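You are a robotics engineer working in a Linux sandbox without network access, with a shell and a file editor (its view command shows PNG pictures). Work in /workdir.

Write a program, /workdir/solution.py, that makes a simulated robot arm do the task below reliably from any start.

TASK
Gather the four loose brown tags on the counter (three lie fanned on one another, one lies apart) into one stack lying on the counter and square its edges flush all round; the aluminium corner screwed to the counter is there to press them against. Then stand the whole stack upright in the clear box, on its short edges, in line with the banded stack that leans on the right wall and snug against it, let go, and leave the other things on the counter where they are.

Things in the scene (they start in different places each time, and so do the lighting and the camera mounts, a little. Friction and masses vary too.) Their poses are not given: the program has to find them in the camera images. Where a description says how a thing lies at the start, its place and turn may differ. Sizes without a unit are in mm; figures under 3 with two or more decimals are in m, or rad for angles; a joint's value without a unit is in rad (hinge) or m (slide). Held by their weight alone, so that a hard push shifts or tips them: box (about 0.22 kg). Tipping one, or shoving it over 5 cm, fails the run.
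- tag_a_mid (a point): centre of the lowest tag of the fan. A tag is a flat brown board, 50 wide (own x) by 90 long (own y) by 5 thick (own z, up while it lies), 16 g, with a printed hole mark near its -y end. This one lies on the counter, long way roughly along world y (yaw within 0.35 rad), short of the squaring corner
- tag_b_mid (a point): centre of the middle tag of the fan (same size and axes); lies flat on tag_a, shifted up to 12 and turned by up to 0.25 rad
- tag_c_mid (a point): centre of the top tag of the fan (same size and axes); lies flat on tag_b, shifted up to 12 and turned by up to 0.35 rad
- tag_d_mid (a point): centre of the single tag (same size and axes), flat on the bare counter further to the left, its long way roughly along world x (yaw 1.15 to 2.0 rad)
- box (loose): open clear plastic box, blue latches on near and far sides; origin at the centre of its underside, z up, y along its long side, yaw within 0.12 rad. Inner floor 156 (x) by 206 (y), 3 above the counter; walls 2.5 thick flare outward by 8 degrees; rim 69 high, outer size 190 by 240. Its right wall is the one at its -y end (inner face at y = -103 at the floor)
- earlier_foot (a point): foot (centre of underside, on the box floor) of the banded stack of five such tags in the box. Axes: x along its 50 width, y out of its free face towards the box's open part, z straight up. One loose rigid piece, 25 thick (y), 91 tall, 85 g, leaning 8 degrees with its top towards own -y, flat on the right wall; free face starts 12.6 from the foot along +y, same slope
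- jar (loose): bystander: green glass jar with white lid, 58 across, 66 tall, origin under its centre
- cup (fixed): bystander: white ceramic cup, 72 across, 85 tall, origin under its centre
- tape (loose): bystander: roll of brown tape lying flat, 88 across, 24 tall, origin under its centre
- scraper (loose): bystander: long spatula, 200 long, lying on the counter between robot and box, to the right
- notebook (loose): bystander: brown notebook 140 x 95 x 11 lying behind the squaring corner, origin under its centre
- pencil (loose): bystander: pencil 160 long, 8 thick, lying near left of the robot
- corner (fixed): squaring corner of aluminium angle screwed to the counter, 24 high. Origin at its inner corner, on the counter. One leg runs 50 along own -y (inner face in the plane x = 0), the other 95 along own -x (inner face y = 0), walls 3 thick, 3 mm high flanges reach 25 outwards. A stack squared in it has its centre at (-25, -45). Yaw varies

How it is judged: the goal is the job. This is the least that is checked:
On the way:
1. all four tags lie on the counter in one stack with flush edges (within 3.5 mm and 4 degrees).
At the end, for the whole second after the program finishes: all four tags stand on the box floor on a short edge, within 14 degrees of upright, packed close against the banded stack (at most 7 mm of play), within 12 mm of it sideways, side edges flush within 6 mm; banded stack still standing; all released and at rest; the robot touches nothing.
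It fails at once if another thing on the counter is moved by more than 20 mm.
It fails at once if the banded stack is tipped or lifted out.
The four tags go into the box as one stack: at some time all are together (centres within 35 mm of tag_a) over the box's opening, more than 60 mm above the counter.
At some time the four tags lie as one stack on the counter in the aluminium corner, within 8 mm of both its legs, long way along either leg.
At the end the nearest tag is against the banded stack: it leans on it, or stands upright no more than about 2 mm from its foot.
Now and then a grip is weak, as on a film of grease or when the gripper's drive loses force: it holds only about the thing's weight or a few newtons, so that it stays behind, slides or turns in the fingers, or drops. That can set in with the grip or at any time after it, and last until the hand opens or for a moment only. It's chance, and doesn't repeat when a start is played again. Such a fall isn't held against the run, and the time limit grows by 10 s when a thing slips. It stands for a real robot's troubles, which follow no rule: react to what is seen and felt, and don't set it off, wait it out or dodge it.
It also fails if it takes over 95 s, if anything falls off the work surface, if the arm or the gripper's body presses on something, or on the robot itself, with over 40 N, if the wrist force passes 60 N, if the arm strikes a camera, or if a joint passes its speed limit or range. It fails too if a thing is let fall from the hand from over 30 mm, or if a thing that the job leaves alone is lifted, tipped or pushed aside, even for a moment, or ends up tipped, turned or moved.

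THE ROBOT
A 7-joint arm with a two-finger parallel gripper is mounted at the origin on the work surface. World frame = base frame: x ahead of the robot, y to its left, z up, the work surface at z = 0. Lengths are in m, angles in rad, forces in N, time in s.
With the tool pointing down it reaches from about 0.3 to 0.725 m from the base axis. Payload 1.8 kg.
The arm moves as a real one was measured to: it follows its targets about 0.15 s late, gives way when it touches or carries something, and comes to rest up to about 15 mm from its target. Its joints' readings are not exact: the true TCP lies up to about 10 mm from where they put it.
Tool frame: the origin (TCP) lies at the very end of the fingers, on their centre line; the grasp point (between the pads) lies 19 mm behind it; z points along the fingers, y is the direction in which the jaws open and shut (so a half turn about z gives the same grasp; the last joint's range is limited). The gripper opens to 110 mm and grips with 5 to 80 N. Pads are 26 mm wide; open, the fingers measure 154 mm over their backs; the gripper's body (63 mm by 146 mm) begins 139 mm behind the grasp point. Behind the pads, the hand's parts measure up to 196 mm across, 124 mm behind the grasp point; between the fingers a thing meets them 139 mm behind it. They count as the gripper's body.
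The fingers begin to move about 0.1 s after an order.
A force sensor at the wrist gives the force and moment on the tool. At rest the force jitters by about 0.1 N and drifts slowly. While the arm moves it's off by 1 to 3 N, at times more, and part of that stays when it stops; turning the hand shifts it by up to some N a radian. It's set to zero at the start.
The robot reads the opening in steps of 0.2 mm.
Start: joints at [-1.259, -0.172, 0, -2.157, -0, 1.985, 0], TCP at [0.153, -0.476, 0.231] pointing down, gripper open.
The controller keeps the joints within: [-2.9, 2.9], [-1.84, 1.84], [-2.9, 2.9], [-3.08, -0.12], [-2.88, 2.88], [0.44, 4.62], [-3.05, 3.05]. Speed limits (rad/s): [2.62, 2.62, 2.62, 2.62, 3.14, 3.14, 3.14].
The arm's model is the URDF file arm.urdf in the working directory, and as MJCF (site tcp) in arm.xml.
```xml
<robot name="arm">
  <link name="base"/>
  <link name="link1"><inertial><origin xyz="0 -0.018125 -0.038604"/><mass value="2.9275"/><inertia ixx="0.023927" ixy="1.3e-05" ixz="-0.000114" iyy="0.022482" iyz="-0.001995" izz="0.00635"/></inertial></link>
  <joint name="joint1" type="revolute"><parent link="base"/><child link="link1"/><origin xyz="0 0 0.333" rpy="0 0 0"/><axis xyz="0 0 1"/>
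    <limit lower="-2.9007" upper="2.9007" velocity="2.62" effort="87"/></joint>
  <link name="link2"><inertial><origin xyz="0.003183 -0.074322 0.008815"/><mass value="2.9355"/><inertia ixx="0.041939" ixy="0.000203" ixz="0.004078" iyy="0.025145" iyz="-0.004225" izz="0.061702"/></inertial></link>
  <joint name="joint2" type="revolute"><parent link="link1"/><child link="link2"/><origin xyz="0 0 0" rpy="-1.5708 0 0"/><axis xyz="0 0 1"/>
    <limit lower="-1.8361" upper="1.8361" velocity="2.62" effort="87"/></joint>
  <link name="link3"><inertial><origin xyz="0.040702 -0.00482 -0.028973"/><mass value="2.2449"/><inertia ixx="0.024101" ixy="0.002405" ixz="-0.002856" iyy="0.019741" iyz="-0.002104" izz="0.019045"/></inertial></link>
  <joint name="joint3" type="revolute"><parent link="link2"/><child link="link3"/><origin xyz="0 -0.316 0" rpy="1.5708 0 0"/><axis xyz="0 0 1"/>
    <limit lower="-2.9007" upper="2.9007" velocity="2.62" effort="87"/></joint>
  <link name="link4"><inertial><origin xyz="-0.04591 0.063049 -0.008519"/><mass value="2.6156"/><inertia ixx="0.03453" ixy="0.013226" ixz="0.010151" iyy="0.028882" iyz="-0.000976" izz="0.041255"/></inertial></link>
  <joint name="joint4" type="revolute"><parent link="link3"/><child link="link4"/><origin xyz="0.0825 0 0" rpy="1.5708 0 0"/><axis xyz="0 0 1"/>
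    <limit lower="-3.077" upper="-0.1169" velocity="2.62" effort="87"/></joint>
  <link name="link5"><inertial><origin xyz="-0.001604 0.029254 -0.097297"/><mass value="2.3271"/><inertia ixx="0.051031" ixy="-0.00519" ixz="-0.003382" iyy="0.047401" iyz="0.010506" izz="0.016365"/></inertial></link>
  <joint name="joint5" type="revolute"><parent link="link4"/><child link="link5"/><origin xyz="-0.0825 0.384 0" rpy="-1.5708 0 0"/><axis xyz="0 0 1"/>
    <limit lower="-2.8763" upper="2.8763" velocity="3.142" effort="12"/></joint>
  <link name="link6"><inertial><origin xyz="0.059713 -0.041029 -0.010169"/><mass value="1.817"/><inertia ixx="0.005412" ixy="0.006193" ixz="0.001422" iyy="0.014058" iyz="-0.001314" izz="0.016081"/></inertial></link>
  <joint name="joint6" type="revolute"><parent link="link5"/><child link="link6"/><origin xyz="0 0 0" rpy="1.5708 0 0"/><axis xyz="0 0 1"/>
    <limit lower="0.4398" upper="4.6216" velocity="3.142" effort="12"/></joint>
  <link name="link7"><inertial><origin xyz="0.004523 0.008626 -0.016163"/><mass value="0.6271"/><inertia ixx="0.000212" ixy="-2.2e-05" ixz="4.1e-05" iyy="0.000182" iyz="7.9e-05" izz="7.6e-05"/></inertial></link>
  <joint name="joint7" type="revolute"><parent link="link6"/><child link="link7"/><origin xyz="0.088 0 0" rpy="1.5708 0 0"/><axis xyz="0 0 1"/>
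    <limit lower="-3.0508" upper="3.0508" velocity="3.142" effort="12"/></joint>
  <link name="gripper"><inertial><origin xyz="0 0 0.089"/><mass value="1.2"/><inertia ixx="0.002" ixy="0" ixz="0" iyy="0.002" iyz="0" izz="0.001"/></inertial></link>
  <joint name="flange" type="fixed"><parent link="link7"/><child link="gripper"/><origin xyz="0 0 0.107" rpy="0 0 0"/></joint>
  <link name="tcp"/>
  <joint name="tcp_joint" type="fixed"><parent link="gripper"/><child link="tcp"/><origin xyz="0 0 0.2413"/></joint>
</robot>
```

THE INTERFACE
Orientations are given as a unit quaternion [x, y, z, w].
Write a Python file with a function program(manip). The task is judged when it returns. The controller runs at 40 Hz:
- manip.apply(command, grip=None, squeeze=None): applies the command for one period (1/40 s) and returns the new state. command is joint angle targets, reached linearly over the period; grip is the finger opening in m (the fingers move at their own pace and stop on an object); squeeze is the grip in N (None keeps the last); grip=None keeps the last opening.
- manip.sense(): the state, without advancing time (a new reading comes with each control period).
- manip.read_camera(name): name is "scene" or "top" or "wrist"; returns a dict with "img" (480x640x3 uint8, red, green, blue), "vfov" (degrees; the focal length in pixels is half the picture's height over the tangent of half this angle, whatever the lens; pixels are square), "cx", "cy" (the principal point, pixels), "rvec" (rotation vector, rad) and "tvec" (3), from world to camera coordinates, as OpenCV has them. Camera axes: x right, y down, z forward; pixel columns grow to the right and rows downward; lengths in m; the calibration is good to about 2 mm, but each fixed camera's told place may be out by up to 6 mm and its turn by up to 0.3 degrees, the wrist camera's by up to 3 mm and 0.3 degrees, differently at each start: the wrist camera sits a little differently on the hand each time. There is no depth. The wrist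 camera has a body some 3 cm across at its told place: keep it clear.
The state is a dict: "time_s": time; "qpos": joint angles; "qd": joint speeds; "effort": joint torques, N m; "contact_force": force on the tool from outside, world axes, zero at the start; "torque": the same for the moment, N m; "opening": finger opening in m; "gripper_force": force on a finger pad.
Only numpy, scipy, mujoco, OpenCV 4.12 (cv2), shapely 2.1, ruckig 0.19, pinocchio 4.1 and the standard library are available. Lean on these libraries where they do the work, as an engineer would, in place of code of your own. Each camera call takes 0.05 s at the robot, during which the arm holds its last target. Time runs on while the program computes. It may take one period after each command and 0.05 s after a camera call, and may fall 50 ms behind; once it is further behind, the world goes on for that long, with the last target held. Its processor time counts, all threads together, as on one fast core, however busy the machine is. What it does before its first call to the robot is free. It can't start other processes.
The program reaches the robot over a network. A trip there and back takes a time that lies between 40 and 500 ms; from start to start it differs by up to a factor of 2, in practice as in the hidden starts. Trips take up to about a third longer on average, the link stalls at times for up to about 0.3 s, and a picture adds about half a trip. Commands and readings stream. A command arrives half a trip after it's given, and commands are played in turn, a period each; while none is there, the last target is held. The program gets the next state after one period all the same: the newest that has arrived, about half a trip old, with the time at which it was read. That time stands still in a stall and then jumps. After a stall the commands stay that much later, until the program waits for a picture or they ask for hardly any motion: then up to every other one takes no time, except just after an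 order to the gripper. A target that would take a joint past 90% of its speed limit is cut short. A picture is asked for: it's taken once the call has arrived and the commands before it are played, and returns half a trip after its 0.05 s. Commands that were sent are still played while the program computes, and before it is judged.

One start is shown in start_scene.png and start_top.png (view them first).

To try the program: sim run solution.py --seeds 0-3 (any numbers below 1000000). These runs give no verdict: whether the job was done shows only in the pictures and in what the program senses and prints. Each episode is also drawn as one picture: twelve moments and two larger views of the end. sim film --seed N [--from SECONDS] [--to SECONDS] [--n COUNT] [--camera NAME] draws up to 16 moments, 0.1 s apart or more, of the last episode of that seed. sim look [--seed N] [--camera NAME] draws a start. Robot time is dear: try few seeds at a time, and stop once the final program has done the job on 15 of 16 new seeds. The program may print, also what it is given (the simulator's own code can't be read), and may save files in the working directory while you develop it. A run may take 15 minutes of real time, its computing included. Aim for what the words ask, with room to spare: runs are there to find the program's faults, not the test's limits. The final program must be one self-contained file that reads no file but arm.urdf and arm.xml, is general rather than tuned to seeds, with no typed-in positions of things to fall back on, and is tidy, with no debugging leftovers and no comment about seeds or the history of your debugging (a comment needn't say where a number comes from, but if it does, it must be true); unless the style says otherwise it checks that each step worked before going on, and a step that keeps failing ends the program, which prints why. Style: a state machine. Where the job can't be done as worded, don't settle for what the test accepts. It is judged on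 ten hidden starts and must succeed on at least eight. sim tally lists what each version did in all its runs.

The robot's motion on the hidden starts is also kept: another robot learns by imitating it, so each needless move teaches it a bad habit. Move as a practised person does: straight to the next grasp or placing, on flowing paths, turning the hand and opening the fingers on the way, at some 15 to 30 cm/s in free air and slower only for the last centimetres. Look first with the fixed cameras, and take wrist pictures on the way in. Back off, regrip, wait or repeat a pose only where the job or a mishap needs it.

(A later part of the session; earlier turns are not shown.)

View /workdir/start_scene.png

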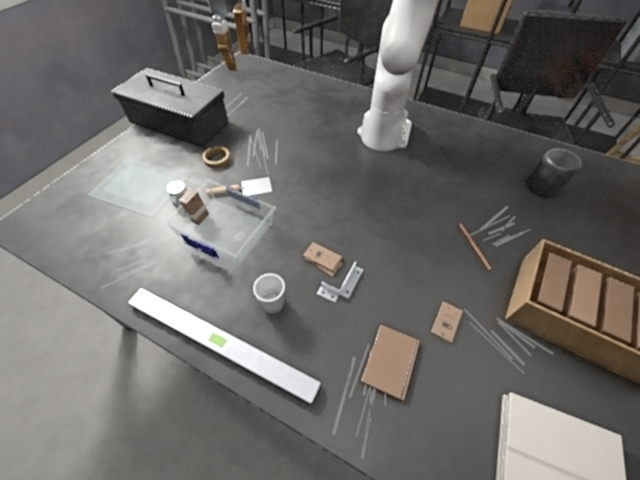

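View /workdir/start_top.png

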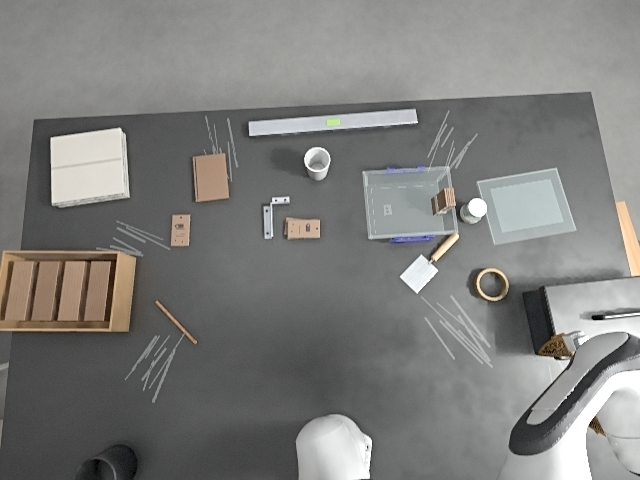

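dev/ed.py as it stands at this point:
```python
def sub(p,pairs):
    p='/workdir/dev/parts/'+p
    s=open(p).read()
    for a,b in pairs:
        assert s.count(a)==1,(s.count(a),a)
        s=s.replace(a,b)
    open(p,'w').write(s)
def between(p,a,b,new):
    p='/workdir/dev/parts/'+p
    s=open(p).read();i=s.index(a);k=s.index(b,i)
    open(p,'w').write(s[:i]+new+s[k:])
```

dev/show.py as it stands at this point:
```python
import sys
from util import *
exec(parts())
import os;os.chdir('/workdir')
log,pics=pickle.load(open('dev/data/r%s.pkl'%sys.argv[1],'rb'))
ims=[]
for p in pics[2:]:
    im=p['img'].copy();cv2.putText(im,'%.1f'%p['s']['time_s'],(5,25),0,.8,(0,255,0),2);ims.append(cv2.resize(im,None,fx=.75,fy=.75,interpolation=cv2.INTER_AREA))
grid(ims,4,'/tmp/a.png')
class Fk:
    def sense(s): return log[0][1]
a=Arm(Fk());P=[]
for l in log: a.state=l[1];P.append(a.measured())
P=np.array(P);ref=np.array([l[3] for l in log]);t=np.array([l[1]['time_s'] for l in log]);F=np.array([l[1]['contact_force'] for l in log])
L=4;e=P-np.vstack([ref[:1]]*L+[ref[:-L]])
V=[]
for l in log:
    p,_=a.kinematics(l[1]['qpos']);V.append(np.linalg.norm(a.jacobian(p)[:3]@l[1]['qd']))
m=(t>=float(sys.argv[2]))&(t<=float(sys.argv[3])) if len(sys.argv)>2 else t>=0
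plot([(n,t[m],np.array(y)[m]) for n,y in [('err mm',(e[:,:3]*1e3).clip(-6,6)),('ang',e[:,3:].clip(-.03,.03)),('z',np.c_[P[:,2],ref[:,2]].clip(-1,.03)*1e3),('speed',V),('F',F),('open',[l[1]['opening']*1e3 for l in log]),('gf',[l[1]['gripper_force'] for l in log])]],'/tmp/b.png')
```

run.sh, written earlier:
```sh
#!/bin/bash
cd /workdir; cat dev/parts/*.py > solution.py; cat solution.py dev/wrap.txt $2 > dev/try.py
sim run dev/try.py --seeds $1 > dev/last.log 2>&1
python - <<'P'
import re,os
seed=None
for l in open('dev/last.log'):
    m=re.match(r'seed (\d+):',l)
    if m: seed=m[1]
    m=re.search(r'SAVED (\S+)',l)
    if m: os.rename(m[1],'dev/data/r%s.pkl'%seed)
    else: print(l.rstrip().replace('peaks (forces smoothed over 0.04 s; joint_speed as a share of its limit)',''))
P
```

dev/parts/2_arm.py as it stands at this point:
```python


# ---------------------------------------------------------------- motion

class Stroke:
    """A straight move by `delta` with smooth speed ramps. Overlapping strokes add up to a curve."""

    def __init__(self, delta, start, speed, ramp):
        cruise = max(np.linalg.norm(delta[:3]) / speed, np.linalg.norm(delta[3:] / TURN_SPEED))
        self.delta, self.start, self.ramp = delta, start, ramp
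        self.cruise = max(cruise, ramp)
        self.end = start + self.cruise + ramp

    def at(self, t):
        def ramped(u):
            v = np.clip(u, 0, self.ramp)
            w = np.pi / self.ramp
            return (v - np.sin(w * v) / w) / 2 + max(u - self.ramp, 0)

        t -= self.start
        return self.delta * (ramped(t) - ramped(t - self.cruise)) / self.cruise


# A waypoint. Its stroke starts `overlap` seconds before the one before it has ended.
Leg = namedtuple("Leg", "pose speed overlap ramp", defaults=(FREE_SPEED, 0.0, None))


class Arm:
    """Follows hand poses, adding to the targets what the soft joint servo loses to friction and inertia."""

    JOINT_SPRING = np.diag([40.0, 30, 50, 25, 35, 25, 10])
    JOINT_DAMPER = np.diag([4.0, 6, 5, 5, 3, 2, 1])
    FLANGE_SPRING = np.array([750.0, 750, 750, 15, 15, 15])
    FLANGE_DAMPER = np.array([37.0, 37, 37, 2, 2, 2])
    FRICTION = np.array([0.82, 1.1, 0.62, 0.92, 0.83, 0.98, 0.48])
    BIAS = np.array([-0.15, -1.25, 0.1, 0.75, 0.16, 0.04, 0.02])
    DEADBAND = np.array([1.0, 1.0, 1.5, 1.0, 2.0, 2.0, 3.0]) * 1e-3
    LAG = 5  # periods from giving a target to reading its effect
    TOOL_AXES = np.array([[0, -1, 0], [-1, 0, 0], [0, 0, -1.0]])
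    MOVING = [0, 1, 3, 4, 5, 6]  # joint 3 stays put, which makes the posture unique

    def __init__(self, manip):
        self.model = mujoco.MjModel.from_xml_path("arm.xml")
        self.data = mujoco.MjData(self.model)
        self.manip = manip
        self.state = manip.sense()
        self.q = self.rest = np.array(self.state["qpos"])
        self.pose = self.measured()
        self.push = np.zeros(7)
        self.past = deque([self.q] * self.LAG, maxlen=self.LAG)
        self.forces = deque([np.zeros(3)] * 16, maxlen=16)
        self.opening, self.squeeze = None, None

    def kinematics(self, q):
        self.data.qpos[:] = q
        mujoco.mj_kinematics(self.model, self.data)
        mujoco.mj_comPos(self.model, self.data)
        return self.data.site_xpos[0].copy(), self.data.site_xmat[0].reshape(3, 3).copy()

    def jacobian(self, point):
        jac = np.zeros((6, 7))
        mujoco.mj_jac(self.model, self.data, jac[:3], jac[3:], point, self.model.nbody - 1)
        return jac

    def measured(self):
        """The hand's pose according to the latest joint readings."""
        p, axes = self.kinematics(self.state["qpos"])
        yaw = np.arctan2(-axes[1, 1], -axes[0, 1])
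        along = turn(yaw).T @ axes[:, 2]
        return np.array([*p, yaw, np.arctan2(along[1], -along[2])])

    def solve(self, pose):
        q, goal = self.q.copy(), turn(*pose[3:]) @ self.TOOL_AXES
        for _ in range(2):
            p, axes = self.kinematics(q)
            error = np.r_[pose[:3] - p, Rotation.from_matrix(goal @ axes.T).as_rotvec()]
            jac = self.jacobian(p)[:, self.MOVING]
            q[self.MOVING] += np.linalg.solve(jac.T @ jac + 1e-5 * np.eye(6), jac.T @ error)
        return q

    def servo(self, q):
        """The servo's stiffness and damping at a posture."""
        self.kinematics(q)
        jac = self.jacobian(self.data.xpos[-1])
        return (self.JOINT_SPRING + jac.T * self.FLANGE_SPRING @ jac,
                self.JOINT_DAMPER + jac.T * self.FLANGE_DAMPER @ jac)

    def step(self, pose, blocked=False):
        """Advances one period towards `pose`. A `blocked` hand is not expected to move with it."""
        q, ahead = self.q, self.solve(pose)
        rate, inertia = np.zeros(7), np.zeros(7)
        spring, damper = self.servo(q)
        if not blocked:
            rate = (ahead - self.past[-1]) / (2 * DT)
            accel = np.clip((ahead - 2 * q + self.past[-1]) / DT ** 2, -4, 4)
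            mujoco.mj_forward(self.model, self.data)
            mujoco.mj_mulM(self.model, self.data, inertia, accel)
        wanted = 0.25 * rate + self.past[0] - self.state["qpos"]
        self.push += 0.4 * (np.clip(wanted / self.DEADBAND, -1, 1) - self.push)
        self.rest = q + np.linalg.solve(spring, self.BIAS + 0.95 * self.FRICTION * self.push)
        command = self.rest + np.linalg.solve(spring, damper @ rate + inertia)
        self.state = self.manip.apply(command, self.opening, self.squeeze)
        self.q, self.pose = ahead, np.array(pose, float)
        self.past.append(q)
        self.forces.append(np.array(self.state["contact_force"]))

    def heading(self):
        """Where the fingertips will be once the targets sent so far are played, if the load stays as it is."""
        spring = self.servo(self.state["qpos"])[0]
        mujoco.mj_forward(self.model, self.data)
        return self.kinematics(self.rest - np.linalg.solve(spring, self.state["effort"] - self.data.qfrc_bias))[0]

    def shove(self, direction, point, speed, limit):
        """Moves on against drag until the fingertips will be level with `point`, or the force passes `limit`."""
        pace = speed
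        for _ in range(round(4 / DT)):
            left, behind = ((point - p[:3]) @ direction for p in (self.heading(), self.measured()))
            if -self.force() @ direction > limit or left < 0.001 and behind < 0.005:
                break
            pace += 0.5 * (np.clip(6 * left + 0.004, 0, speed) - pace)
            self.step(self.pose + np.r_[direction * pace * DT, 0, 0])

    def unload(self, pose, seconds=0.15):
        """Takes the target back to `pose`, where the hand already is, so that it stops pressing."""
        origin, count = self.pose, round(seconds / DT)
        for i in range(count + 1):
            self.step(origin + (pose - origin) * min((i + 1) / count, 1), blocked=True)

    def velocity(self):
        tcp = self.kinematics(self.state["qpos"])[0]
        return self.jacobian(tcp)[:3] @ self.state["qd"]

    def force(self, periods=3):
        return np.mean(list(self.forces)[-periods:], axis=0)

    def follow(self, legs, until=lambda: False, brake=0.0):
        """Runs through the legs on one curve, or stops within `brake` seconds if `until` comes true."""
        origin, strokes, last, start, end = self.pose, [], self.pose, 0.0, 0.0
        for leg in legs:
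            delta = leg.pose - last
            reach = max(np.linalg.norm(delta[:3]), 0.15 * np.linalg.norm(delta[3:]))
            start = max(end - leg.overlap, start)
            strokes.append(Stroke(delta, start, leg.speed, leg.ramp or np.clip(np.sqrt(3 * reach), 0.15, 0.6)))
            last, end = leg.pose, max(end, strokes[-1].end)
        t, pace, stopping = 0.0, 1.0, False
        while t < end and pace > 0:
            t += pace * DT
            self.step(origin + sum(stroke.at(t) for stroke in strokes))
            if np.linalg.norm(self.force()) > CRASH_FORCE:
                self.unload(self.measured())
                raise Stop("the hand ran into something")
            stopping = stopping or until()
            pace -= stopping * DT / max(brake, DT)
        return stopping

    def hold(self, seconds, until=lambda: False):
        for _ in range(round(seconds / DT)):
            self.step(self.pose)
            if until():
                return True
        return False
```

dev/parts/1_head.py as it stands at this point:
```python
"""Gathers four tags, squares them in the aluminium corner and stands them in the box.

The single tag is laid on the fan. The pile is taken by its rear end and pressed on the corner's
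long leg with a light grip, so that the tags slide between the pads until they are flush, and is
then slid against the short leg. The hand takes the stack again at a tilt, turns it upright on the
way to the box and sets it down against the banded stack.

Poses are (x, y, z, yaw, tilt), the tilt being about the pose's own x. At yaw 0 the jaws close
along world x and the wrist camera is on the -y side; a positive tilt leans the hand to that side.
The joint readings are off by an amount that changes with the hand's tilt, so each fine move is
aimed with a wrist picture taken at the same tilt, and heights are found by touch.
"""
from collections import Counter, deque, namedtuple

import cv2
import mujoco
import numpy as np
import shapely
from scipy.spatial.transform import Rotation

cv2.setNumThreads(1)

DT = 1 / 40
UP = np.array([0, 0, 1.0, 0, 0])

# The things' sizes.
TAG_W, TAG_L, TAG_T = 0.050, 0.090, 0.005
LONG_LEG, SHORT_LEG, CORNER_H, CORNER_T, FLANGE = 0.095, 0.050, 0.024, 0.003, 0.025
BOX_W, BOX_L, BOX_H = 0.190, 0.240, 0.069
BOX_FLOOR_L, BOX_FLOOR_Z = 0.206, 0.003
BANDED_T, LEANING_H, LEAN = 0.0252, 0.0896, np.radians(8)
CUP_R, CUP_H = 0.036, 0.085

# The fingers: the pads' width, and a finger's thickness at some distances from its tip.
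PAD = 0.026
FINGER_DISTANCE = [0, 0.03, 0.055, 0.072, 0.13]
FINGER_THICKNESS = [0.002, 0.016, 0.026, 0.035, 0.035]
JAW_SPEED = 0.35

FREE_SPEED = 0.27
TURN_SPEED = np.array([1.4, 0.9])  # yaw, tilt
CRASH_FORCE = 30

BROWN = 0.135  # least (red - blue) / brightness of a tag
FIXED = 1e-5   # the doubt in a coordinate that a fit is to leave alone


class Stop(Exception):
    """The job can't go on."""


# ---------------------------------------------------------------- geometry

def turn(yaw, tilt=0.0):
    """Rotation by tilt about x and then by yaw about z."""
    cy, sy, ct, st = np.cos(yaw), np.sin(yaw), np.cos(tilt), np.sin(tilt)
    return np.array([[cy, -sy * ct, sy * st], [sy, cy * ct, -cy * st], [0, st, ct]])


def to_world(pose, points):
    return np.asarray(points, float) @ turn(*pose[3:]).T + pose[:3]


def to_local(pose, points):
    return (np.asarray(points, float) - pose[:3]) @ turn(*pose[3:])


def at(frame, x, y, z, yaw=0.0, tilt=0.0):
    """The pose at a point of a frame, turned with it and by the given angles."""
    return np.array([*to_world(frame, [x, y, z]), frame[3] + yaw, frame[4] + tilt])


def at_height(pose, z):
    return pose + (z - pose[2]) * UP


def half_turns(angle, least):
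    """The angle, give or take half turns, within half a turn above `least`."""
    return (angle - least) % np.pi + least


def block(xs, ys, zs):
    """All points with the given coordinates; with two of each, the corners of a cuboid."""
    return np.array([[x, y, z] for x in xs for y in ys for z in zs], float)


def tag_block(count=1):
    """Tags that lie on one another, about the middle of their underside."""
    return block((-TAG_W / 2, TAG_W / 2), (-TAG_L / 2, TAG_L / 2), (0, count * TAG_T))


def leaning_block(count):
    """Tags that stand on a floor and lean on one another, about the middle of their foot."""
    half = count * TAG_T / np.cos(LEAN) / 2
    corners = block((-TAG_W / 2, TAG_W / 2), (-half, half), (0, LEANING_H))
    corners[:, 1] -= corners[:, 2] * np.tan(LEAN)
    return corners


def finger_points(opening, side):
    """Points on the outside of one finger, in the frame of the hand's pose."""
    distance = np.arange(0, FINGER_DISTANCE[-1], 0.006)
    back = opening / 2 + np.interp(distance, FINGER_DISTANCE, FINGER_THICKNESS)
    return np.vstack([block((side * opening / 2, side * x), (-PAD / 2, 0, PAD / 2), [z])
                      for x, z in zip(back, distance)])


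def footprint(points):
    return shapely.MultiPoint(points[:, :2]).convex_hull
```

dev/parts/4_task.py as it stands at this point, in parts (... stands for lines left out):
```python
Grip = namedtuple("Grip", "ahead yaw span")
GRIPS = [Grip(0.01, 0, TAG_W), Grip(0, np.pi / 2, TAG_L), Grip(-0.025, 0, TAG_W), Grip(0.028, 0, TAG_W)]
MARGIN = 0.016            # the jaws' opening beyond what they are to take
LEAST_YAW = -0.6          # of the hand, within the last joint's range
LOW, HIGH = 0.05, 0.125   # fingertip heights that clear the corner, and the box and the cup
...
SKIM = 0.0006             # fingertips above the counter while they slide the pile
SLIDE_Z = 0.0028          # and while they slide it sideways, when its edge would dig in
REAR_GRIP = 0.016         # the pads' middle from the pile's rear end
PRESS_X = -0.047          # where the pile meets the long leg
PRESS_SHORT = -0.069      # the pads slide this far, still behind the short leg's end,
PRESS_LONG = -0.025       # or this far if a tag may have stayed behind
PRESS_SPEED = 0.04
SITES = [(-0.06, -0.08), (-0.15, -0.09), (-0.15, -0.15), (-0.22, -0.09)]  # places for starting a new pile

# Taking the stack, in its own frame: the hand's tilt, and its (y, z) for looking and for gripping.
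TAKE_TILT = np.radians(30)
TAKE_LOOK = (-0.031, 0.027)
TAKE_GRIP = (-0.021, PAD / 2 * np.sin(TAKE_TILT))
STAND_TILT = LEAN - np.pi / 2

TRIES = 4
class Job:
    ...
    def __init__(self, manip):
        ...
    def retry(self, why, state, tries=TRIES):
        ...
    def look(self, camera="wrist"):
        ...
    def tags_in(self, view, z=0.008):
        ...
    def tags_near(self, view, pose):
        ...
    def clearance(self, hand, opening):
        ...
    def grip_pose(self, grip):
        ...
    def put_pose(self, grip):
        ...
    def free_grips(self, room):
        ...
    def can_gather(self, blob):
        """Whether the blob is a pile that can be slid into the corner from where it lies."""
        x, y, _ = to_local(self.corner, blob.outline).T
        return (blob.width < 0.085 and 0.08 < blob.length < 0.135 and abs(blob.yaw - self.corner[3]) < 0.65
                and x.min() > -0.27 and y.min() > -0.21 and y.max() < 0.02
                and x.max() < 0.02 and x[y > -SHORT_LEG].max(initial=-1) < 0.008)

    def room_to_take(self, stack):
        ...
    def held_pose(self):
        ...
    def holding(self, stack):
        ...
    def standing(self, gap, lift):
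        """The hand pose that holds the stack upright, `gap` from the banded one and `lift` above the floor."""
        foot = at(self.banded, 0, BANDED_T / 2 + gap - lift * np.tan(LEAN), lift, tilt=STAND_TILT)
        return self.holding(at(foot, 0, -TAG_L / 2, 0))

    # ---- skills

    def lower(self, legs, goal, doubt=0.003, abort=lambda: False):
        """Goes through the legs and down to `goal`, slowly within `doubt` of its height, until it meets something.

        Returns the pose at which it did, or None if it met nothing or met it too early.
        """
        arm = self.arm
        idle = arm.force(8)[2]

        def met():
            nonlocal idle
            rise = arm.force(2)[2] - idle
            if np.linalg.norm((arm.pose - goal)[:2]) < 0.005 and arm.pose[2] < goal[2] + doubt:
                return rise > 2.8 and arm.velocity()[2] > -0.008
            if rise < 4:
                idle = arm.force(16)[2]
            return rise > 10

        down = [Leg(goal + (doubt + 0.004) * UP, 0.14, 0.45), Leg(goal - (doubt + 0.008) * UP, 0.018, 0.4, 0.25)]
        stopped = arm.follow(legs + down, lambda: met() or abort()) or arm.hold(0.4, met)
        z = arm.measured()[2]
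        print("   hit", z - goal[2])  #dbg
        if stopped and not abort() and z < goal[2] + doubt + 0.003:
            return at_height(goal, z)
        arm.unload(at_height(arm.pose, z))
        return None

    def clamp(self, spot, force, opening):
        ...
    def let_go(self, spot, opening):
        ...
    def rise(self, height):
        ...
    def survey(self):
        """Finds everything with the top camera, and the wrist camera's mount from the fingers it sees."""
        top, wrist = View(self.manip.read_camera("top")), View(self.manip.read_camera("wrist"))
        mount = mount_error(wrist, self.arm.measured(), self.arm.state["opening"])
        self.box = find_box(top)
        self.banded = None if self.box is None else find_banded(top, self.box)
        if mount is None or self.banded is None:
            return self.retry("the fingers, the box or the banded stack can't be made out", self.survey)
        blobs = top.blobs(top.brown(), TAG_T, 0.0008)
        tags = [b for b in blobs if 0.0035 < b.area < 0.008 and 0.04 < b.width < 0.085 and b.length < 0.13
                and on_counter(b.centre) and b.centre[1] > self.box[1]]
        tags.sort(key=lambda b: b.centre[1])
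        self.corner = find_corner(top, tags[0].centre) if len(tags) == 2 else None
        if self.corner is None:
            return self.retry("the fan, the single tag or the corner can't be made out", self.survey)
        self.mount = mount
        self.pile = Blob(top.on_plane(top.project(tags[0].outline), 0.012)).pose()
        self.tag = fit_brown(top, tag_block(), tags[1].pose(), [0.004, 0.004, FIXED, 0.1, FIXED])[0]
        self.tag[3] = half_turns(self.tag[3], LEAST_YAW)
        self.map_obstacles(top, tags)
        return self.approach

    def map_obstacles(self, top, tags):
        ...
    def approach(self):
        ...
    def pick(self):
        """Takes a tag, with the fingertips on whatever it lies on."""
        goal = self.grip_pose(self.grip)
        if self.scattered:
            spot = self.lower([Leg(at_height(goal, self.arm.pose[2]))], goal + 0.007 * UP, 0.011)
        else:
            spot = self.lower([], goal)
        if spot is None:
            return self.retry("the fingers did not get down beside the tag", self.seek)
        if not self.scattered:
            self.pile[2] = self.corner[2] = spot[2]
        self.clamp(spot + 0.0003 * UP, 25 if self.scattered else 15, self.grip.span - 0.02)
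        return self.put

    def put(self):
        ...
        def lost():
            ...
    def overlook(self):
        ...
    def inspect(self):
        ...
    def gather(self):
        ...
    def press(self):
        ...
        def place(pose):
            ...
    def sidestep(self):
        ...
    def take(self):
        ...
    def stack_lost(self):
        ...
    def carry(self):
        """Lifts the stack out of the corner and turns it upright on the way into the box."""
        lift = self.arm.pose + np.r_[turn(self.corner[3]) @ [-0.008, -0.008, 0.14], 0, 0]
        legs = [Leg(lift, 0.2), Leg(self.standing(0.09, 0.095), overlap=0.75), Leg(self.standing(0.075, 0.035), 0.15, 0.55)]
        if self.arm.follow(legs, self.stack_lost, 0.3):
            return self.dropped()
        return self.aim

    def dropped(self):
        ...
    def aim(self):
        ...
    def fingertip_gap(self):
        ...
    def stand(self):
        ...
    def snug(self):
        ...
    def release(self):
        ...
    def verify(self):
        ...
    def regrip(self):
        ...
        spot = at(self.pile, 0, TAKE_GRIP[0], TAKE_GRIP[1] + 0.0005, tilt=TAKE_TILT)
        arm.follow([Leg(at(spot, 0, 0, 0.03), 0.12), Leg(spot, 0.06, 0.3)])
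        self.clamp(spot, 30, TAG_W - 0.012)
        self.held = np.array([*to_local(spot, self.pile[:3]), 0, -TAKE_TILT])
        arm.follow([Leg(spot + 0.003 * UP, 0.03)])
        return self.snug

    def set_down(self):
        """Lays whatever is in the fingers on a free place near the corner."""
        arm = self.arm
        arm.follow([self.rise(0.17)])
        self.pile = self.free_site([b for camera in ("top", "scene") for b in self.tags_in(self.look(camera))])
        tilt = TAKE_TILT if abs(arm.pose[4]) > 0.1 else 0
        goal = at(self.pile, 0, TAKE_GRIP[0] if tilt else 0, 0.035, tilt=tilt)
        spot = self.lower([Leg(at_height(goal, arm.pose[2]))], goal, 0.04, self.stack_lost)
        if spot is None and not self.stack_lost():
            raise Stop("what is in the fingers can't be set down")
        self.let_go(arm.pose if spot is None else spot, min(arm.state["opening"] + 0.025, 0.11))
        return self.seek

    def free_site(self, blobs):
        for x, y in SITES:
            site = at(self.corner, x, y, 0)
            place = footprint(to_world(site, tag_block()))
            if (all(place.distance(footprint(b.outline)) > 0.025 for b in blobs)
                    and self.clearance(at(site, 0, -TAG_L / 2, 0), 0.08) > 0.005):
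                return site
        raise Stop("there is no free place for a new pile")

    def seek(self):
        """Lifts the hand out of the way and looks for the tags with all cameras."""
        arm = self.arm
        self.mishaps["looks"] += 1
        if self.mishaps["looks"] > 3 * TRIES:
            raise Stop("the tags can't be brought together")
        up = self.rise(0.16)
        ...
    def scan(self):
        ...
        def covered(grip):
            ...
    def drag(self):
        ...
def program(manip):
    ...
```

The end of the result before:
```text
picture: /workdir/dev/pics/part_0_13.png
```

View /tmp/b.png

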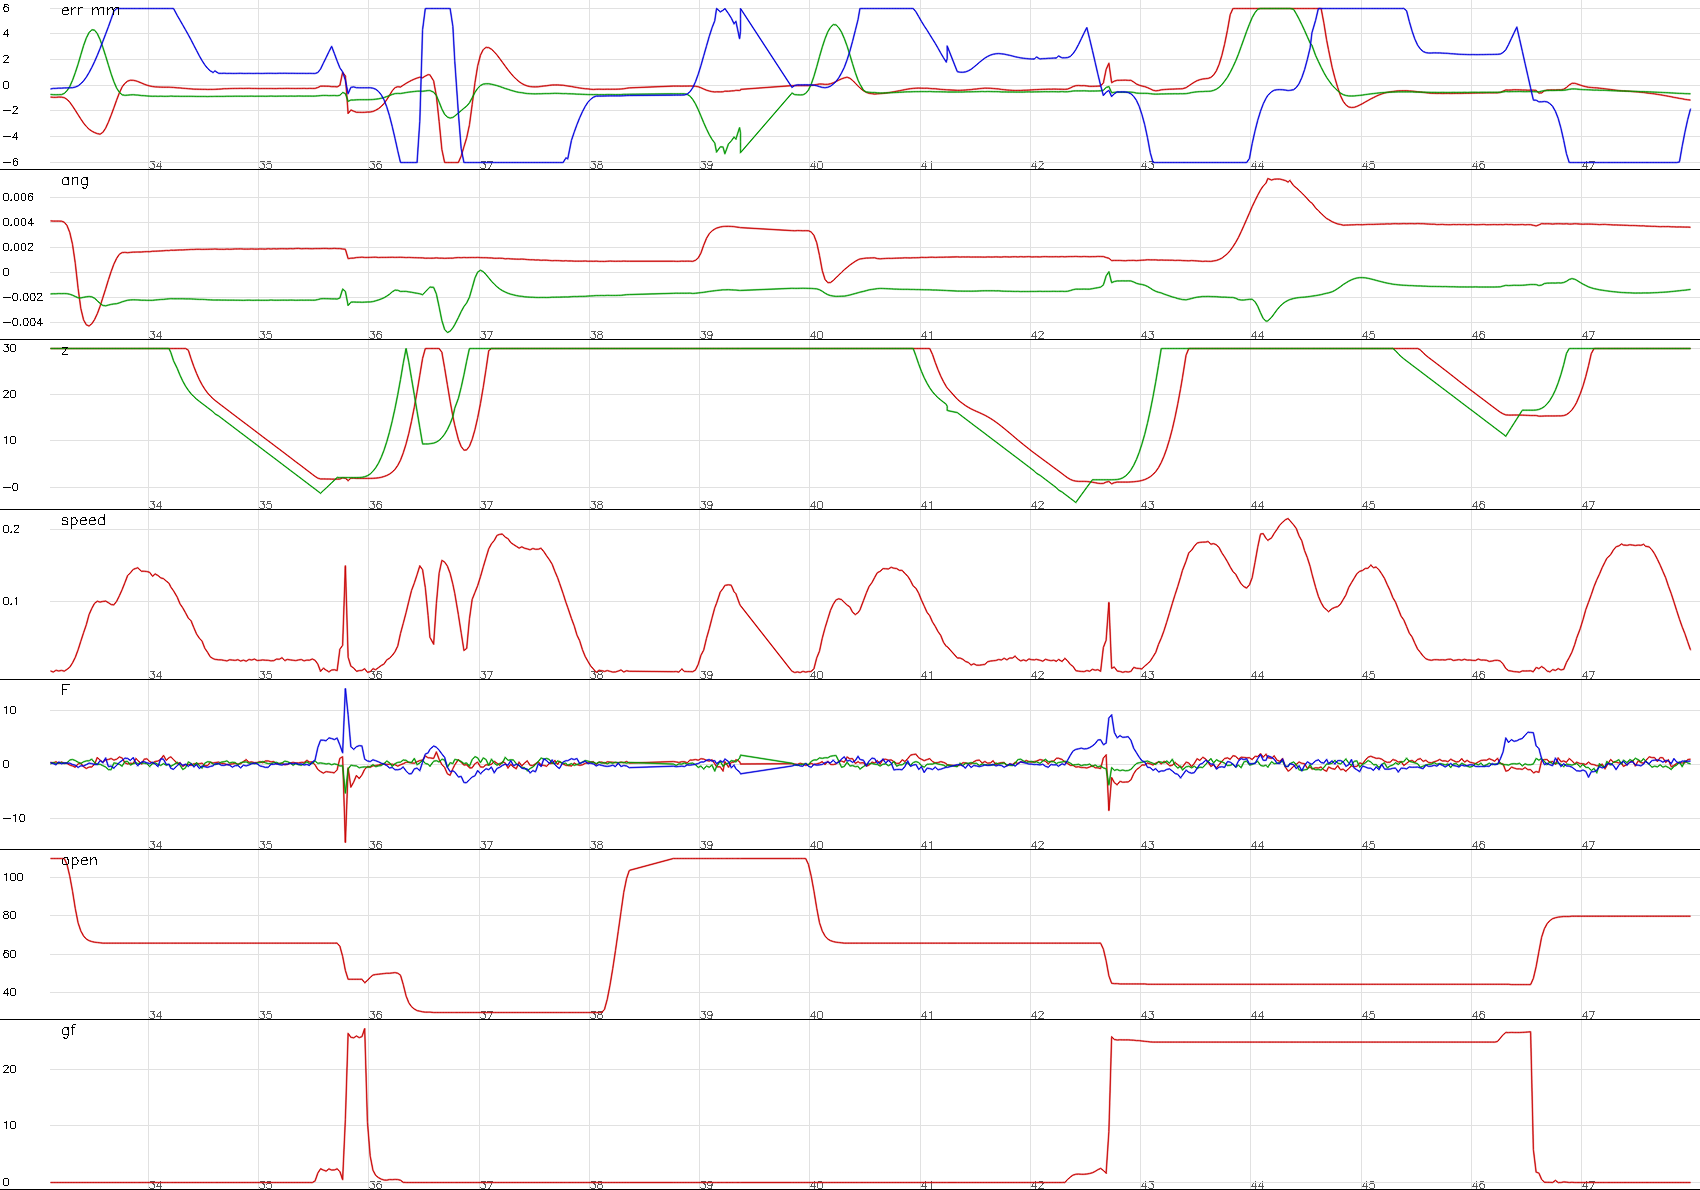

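```bash
cd /workdir/dev; python - <<'P'
from ed import *
T='4_task.py'
sub('2_arm.py',[('''    def follow(self, legs, until=lambda: False, brake=0.0):
        """Runs through the legs on one curve, or stops within `brake` seconds if `until` comes true."""''',
'''    def follow(self, legs, until=never, abort=never):
        """Runs through the legs on one curve. Stops dead if `until` comes true, and gently if `abort` does."""'''),
('''            stopping = stopping or until()
            pace -= stopping * DT / max(brake, DT)
''','''            if until():
                return True
            stopping = stopping or abort()
            pace -= stopping * DT / BRAKING_TIME
'''),('seconds, until=lambda: False','seconds, until=never'),
('''# A waypoint.''','''def never():
    return False


# A waypoint.''')])
sub('1_head.py',[('CRASH_FORCE = 30','BRAKING_TIME = 0.3\nCRASH_FORCE = 30')])
sub(T,[('abort=lambda: False','abort=never'),
('''        stopped = arm.follow(legs + down, lambda: met() or abort()) or arm.hold(0.4, met)
        z = arm.measured()[2]
        print("   hit", z - goal[2])  #dbg
        if stopped and not abort() and z < goal[2] + doubt + 0.003:
''','''        stopped = arm.follow(legs + down, met, abort) or arm.hold(0.4, met)
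        z = arm.measured()[2]
        print("   hit", z - goal[2])  #dbg
        if abort():
            return None
        if stopped and z < goal[2] + doubt + 0.003:
'''),
('Returns the pose at which it did, or None if it met nothing or met it too early.','Returns the pose at which it did, or None if it met nothing, met it too early or was aborted.'),
('25 if self.scattered else 15','15'),
('self.arm.follow(legs, self.stack_lost, 0.3)','self.arm.follow(legs, abort=self.stack_lost)'),
('blob.width < 0.085 and 0.08 < blob.length < 0.135','blob.width < 0.098 and 0.08 < blob.length < 0.14'),
('0.0035 < b.area < 0.008 and 0.04 < b.width < 0.085 and b.length < 0.13','0.0035 < b.area < 0.009 and 0.04 < b.width < 0.1 and b.length < 0.135'),
('''SITES = [(-0.06, -0.08), (-0.15, -0.09), (-0.15, -0.15), (-0.22, -0.09)]  # places for starting a new pile
''','''SITES = block(np.arange(-0.06, -0.23, -0.02), np.arange(-0.08, -0.15, -0.02), [0])  # for starting a new pile
'''),
])
between(T,'    def set_down','    def seek','''    def set_down(self):
        """Lays whatever is in the fingers on a free place near the corner."""
        arm = self.arm
        arm.follow([self.rise(0.17)])
        self.pile = self.free_site([b for camera in ("top", "scene") for b in self.tags_in(self.look(camera))])
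        tilt = TAKE_TILT if abs(arm.pose[4]) > 0.1 else 0
        goal = at(self.pile, 0, TAKE_GRIP[0] if tilt else 0, 0.018, tilt=tilt)
        spot = self.lower([Leg(at_height(goal, arm.pose[2]))], goal, 0.016, self.stack_lost)
        self.let_go(arm.pose if spot is None else spot + 0.001 * UP, min(arm.state["opening"] + 0.025, 0.11))
        return self.seek

    def free_site(self, blobs):
        """The place nearest the corner that leaves room for the fingers."""
        def room(site):
            place = footprint(to_world(site, tag_block()))
            return min(0.02, self.clearance(at(site, 0, -TAG_L / 2, 0), 0.08) + 0.012,
                       *(place.distance(footprint(b.outline)) for b in blobs))

        site = max((at(self.corner, *point) for point in SITES), key=room)
        if room(site) < 0.013:
            raise Stop("there is no free place for a new pile")
        return site

''')
P
cat > p_drop.txt <<'P'

import os as _os
_carry=Job.carry;_once=[1]
def _c(self):
    if not _once: return _carry(self)
    _once.pop();arm=self.arm;n=[0];step=arm.step
    def st(pose,blocked=False):
        n[0]+=1
        if n[0]==_AT: print('INDUCED: loose');arm.opening=_OPEN
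        if n[0]==_AT+_DUR: arm.opening=TAG_W-0.012;del arm.step
        step(pose,blocked)
    arm.step=st
    return _carry(self)
_c.__name__='carry';Job.carry=_c
P
cd ..; (cat dev/p_drop.txt; echo "_AT,_DUR,_OPEN=30,16,0.051") > /tmp/p.txt; dev/run.sh 14 /tmp/p.txt | cut -c1-250; cd dev; python show.py 14
```

View /tmp/a.png

```text
seed 14: ran (95.58 s, 0.71 s of it while the program computed)
  : {'wrist_N': 16.0, 'joint_speed': 0.46}
  printed:
      0.0 survey
      0.0 approach
      4.2    tag [ 0.0108 -0.0055  0.001   0.0184 -0.    ] 1.0 Grip(ahead=0.01, yaw=0, span=0.05)
      4.2 pick
      5.4    hit -0.00010949514485206224
      5.7 put
      8.3    hit 0.00013141693614598243
      8.6 inspect
      8.6    corner [-0.0049 -0.0028  0.      0.0002  0.    ] 0.9310344827586207
      8.6    pile [-0.0794 -0.0836 -0.    ] 0.010094764575449888 0.06529232346343677 0.1080952118042219
      8.6 gather
      9.9    hit 0.00034173041336288596
     10.2 press
     11.1    carried 0.0489 18.594767919967126 [ 0.4287 -0.0659  0.0634] -0.047 -0.069
     12.1    pressed [-0.0481 -0.0735  0.0004] 0.050367 [ -4.6845 -13.8374   4.3048]
     13.0    slid [-0.0248 -0.0724  0.0019] 0.049878 [-2.304  -1.4934 -0.0423]
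     13.2 inspect
     13.2    corner [-0.0002 -0.0019 -0.0003  0.0065 -0.    ] 0.9518072289156626
     13.2    pile [-0.0263 -0.0415 -0.    ] 0.02211893654071806 0.055728305282322976 0.10417145865632113
     13.2    stack [ 0.0003 -0.0015 -0.0019] -0.019292814649190762 0.6276595744680851 0.004152152491188105
     13.2 the stack is not square in the corner yet; going on with 'gather'
     13.2 gather
     14.3    hit 0.0005992986183650541
     14.6 press
     14.8    carried 0.0489 13.293514597022948 [-1.8804 -0.9326  2.8302] -0.025550355666387276 -0.069
     15.4    pressed [-0.0271 -0.073   0.0003] 0.049552 [ -1.3835 -10.7592   1.6335]
     16.0    slid [-0.0253 -0.0702  0.0012] 0.049552 [-2.8617 -1.5252 -1.2093]
     16.2 inspect
     16.2    corner [ 0.0001 -0.0003 -0.0002 -0.     -0.    ] 0.9047619047619048
     16.2    pile [-0.026  -0.0411 -0.    ] -0.00025620779126983573 0.055464277743707546 0.10234717524378621
     16.2    stack [ 0.0003 -0.0009 -0.0023] -0.020896975510693486 0.6105263157894737 0.001780094512213303
     16.2 take
     17.4    take [-0.0035 -0.0041 -0.0018] -0.0038036785526961714 0.7211538461538461
     18.7    hit -0.002977706602309939
     19.0 carry
     19.7 INDUCED: loose
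     20.8 the stack slipped out of the fingers; going on with 'seek'
     20.8 seek
     22.1    seen wrist [-0.1168 -0.0753] 0.7 0.04 0.059 False
     22.1    seen wrist [-0.0496 -0.1073] -0.35 0.087 0.172 False
     22.1    seen top [-0.0708 -0.1473] -0.93 0.046 0.086 False
     22.1    seen scene [-0.0516 -0.1017] -0.46 0.081 0.169 False
     22.1    seen scene [-0.1349 -0.0862] -0.61 0.056 0.093 False
     22.1 scan
     23.9    top tag [ 0.5304 -0.024   0.0013  2.35    0.    ] [(Grip(ahead=0, yaw=1.5707963267948966, span=0.09), 1), (Grip(ahead=-0.025, yaw=0, span=0.05), 2)]
     23.9 pick
     26.7    hit 0.002478739404069844
     27.1 put
     31.4    hit -0.01476225555498941
     31.6 seek
     33.1    seen wrist [-0.2245 -0.124 ] 0.08 0.053 0.092 True
     33.1    seen wrist [-0.1394 -0.0884] -0.58 0.053 0.092 False
     33.1    seen top [-0.124 -0.066] 0.93 0.039 0.052 False
     33.1    seen top [-0.0434 -0.0925] -0.16 0.074 0.148 False
     33.1    seen scene [-0.0354 -0.0799] -0.27 0.074 0.118 True
     33.1    seen scene [-0.1776 -0.0969] -0.96 0.09 0.18 False
     33.1 scan
     34.5    top tag [ 0.4666  0.0191  0.0013 -0.5916  0.    ] [(Grip(ahead=0.01, yaw=0, span=0.05), 0), (Grip(ahead=0, yaw=1.5707963267948966, span=0.09), 0), (Grip(ahead=-0.025, yaw=0, span=0.05), 0), (Grip(ahead=0.028, yaw=0, span=0.05), 0)]
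     34.5 pick
     39.1    hit -0.00701126508468344
     39.4 put
     43.5    hit -0.01019408591249996
     43.7 seek
     45.6    seen wrist [-0.0398 -0.0946] -0.29 0.075 0.153 False
     45.6    seen wrist [-0.221 -0.125] 0.08 0.06 0.094 True
     45.6    seen top [-0.0383 -0.0935] -0.06 0.063 0.145 False
     45.6    seen scene [-0.0382 -0.0891] -0.25 0.072 0.137 True
     45.6    seen scene [-0.2194 -0.1228] 0.03 0.058 0.093 True
     45.6 scan
     47.5    top tag [ 0.5514 -0.005   0.0013 -0.1416  0.    ] [(Grip(ahead=-0.025, yaw=0, span=0.05), 0), (Grip(ahead=0.01, yaw=0, span=0.05), 1), (Grip(ahead=0.028, yaw=0, span=0.05), 1)]
     47.5 pick
     50.5    hit -0.006855802655121836
     50.9 put
     54.7    hit -0.0057976073175067915
     54.9 seek
     56.8    seen wrist [-0.0285 -0.0949] -0.94 0.051 0.07 False
     56.8    seen wrist [-0.2212 -0.1224] 0.1 0.062 0.1 True
     56.8    seen top [-0.0335 -0.067 ] 0.09 0.054 0.091 True
     56.8    seen scene [-0.0298 -0.0654] 0.2 0.055 0.091 True
     56.8    seen scene [-0.2217 -0.1212] 0.11 0.061 0.095 True
     56.8 scan
     58.8    top tag [0.5737 0.0461 0.0013 0.1    0.    ] [(Grip(ahead=0, yaw=1.5707963267948966, span=0.09), 0), (Grip(ahead=-0.025, yaw=0, span=0.05), 0)]
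     58.8 pick
     62.8    hit -0.006562093879997035
     63.1 put
     66.8    hit -0.0003695403565064023
     67.0 seek
     68.5    seen wrist [-0.2209 -0.1232] 0.1 0.062 0.099 True
     68.5    seen scene [-0.2259 -0.1235] 0.07 0.065 0.097 True
     68.5 overlook
     71.7 inspect
     71.7    corner [0. 0. 0. 0. 0.] 0.0
     71.7    pile [-0.2208 -0.1181 -0.    ] 0.012118018867993186 0.06398543781656435 0.10022852035095807
     71.7 gather
     73.1    hit -0.0005617081662350487
     73.4 press
     76.4    carried 0.0489 14.501507109962404 [-0.0213 -0.9219 -0.04  ] -0.047 -0.069
     76.9    pressed [-0.0476 -0.0739  0.001 ] 0.049552 [-0.5845 -5.451   2.6436]
     77.8    slid [-0.0271 -0.0746  0.002 ] 0.049715 [-1.1658 -3.1304 -1.097 ]
     78.1 inspect
     78.1    corner [-0.0004  0.0005 -0.0002 -0.0001 -0.    ] 0.9411764705882353
     78.1    pile [-0.0267 -0.0431 -0.    ] 0.0337200674807986 0.05659170243440559 0.10508563361498699
     78.1    stack [ 0.0004  0.0011 -0.0005] 0.01938542563714736 0.6736842105263158 0.0023307711534428007
     78.1 the stack is not square in the corner yet; going on with 'gather'
     78.1 gather
     79.2    hit 0.0002622332455827904
     79.5 press
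     79.7    carried 0.0489 12.81284413823414 [-2.2155 -1.3779  4.0646] -0.024875491539241457 -0.069
     80.7    pressed [-0.0262 -0.0738  0.0003] 0.049715 [ -2.017  -11.8096   2.9832]
     81.3    slid [-0.0259 -0.0707  0.0005] 0.049552 [-1.3144 -4.1235  1.7388]
     81.5 inspect
     81.5    corner [ 0.0003  0.0001 -0.0003 -0.0009 -0.    ] 0.9425287356321839
     81.5    pile [-0.0248 -0.0424 -0.    ] 0.011358354856921993 0.06090147300611415 0.10457895453648171
     81.5    stack [ 0.0001  0.0015 -0.0013] -0.002665799901349422 0.7884615384615384 0.002306831245005944
     81.5 the stack is not square in the corner yet; going on with 'gather'
     81.5 gather
     82.8    hit 0.0003224089029653024
     83.1 press
     83.3    carried 0.0489 12.344931180582641 [-1.3078 -1.142   2.0495] -0.024377181007767118 -0.069
     83.6    pressed [-0.0246 -0.0735  0.0006] 0.05053 [-0.3832 -1.6557  1.2252]
     84.2    slid [-0.0244 -0.0648  0.0018] 0.049715 [-2.4665  0.8579 -0.8601]
     84.4 inspect
     84.4    corner [-0.0001 -0.0001 -0.0002  0.0001 -0.    ] 0.9294117647058824
     84.4    pile [-0.0257 -0.0455 -0.    ] 0.04326829156427496 0.057100246917336506 0.10289652704733941
     84.4    stack [ 0.0003  0.004  -0.0009] 0.04570454064223016 0.75 0.0011137974815456538
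     84.4 take
     85.8    take [-0.0038 -0.0027 -0.0033] -0.0075652986137469125 0.875
     87.1    hit -0.0024913382000253323
     87.4 carry
     90.5 aim
     90.5    held [-0.0003  0.0018  0.0003] [0.0115 0.0363] 0.6106194690265486 [0.625  1.0456 0.9544 1.0497] 0.047596 29.990312231236373
     90.5    swung [-0.0005  0.0037  0.0004] [0.0124 0.0059] 0.7699115044247787
     90.5    banded [-0.0014 -0.0024  0.0005 -0.0028  0.    ] 0.8877551020408163
     90.5 stand
     92.3    hit -0.0022656824631884925
     92.4 snug
     92.8 release
     93.9 verify
     93.9    end [ 0.0033  0.0007 -0.    ] [ 0.0034  0.0003 -0.0001] 0.9069767441860465 [-0.0016  0.0008  0.0001  0.0013 -0.    ]
seed 14 drawn, picture: /workdir/pics/film_50_14.png
1 run
```

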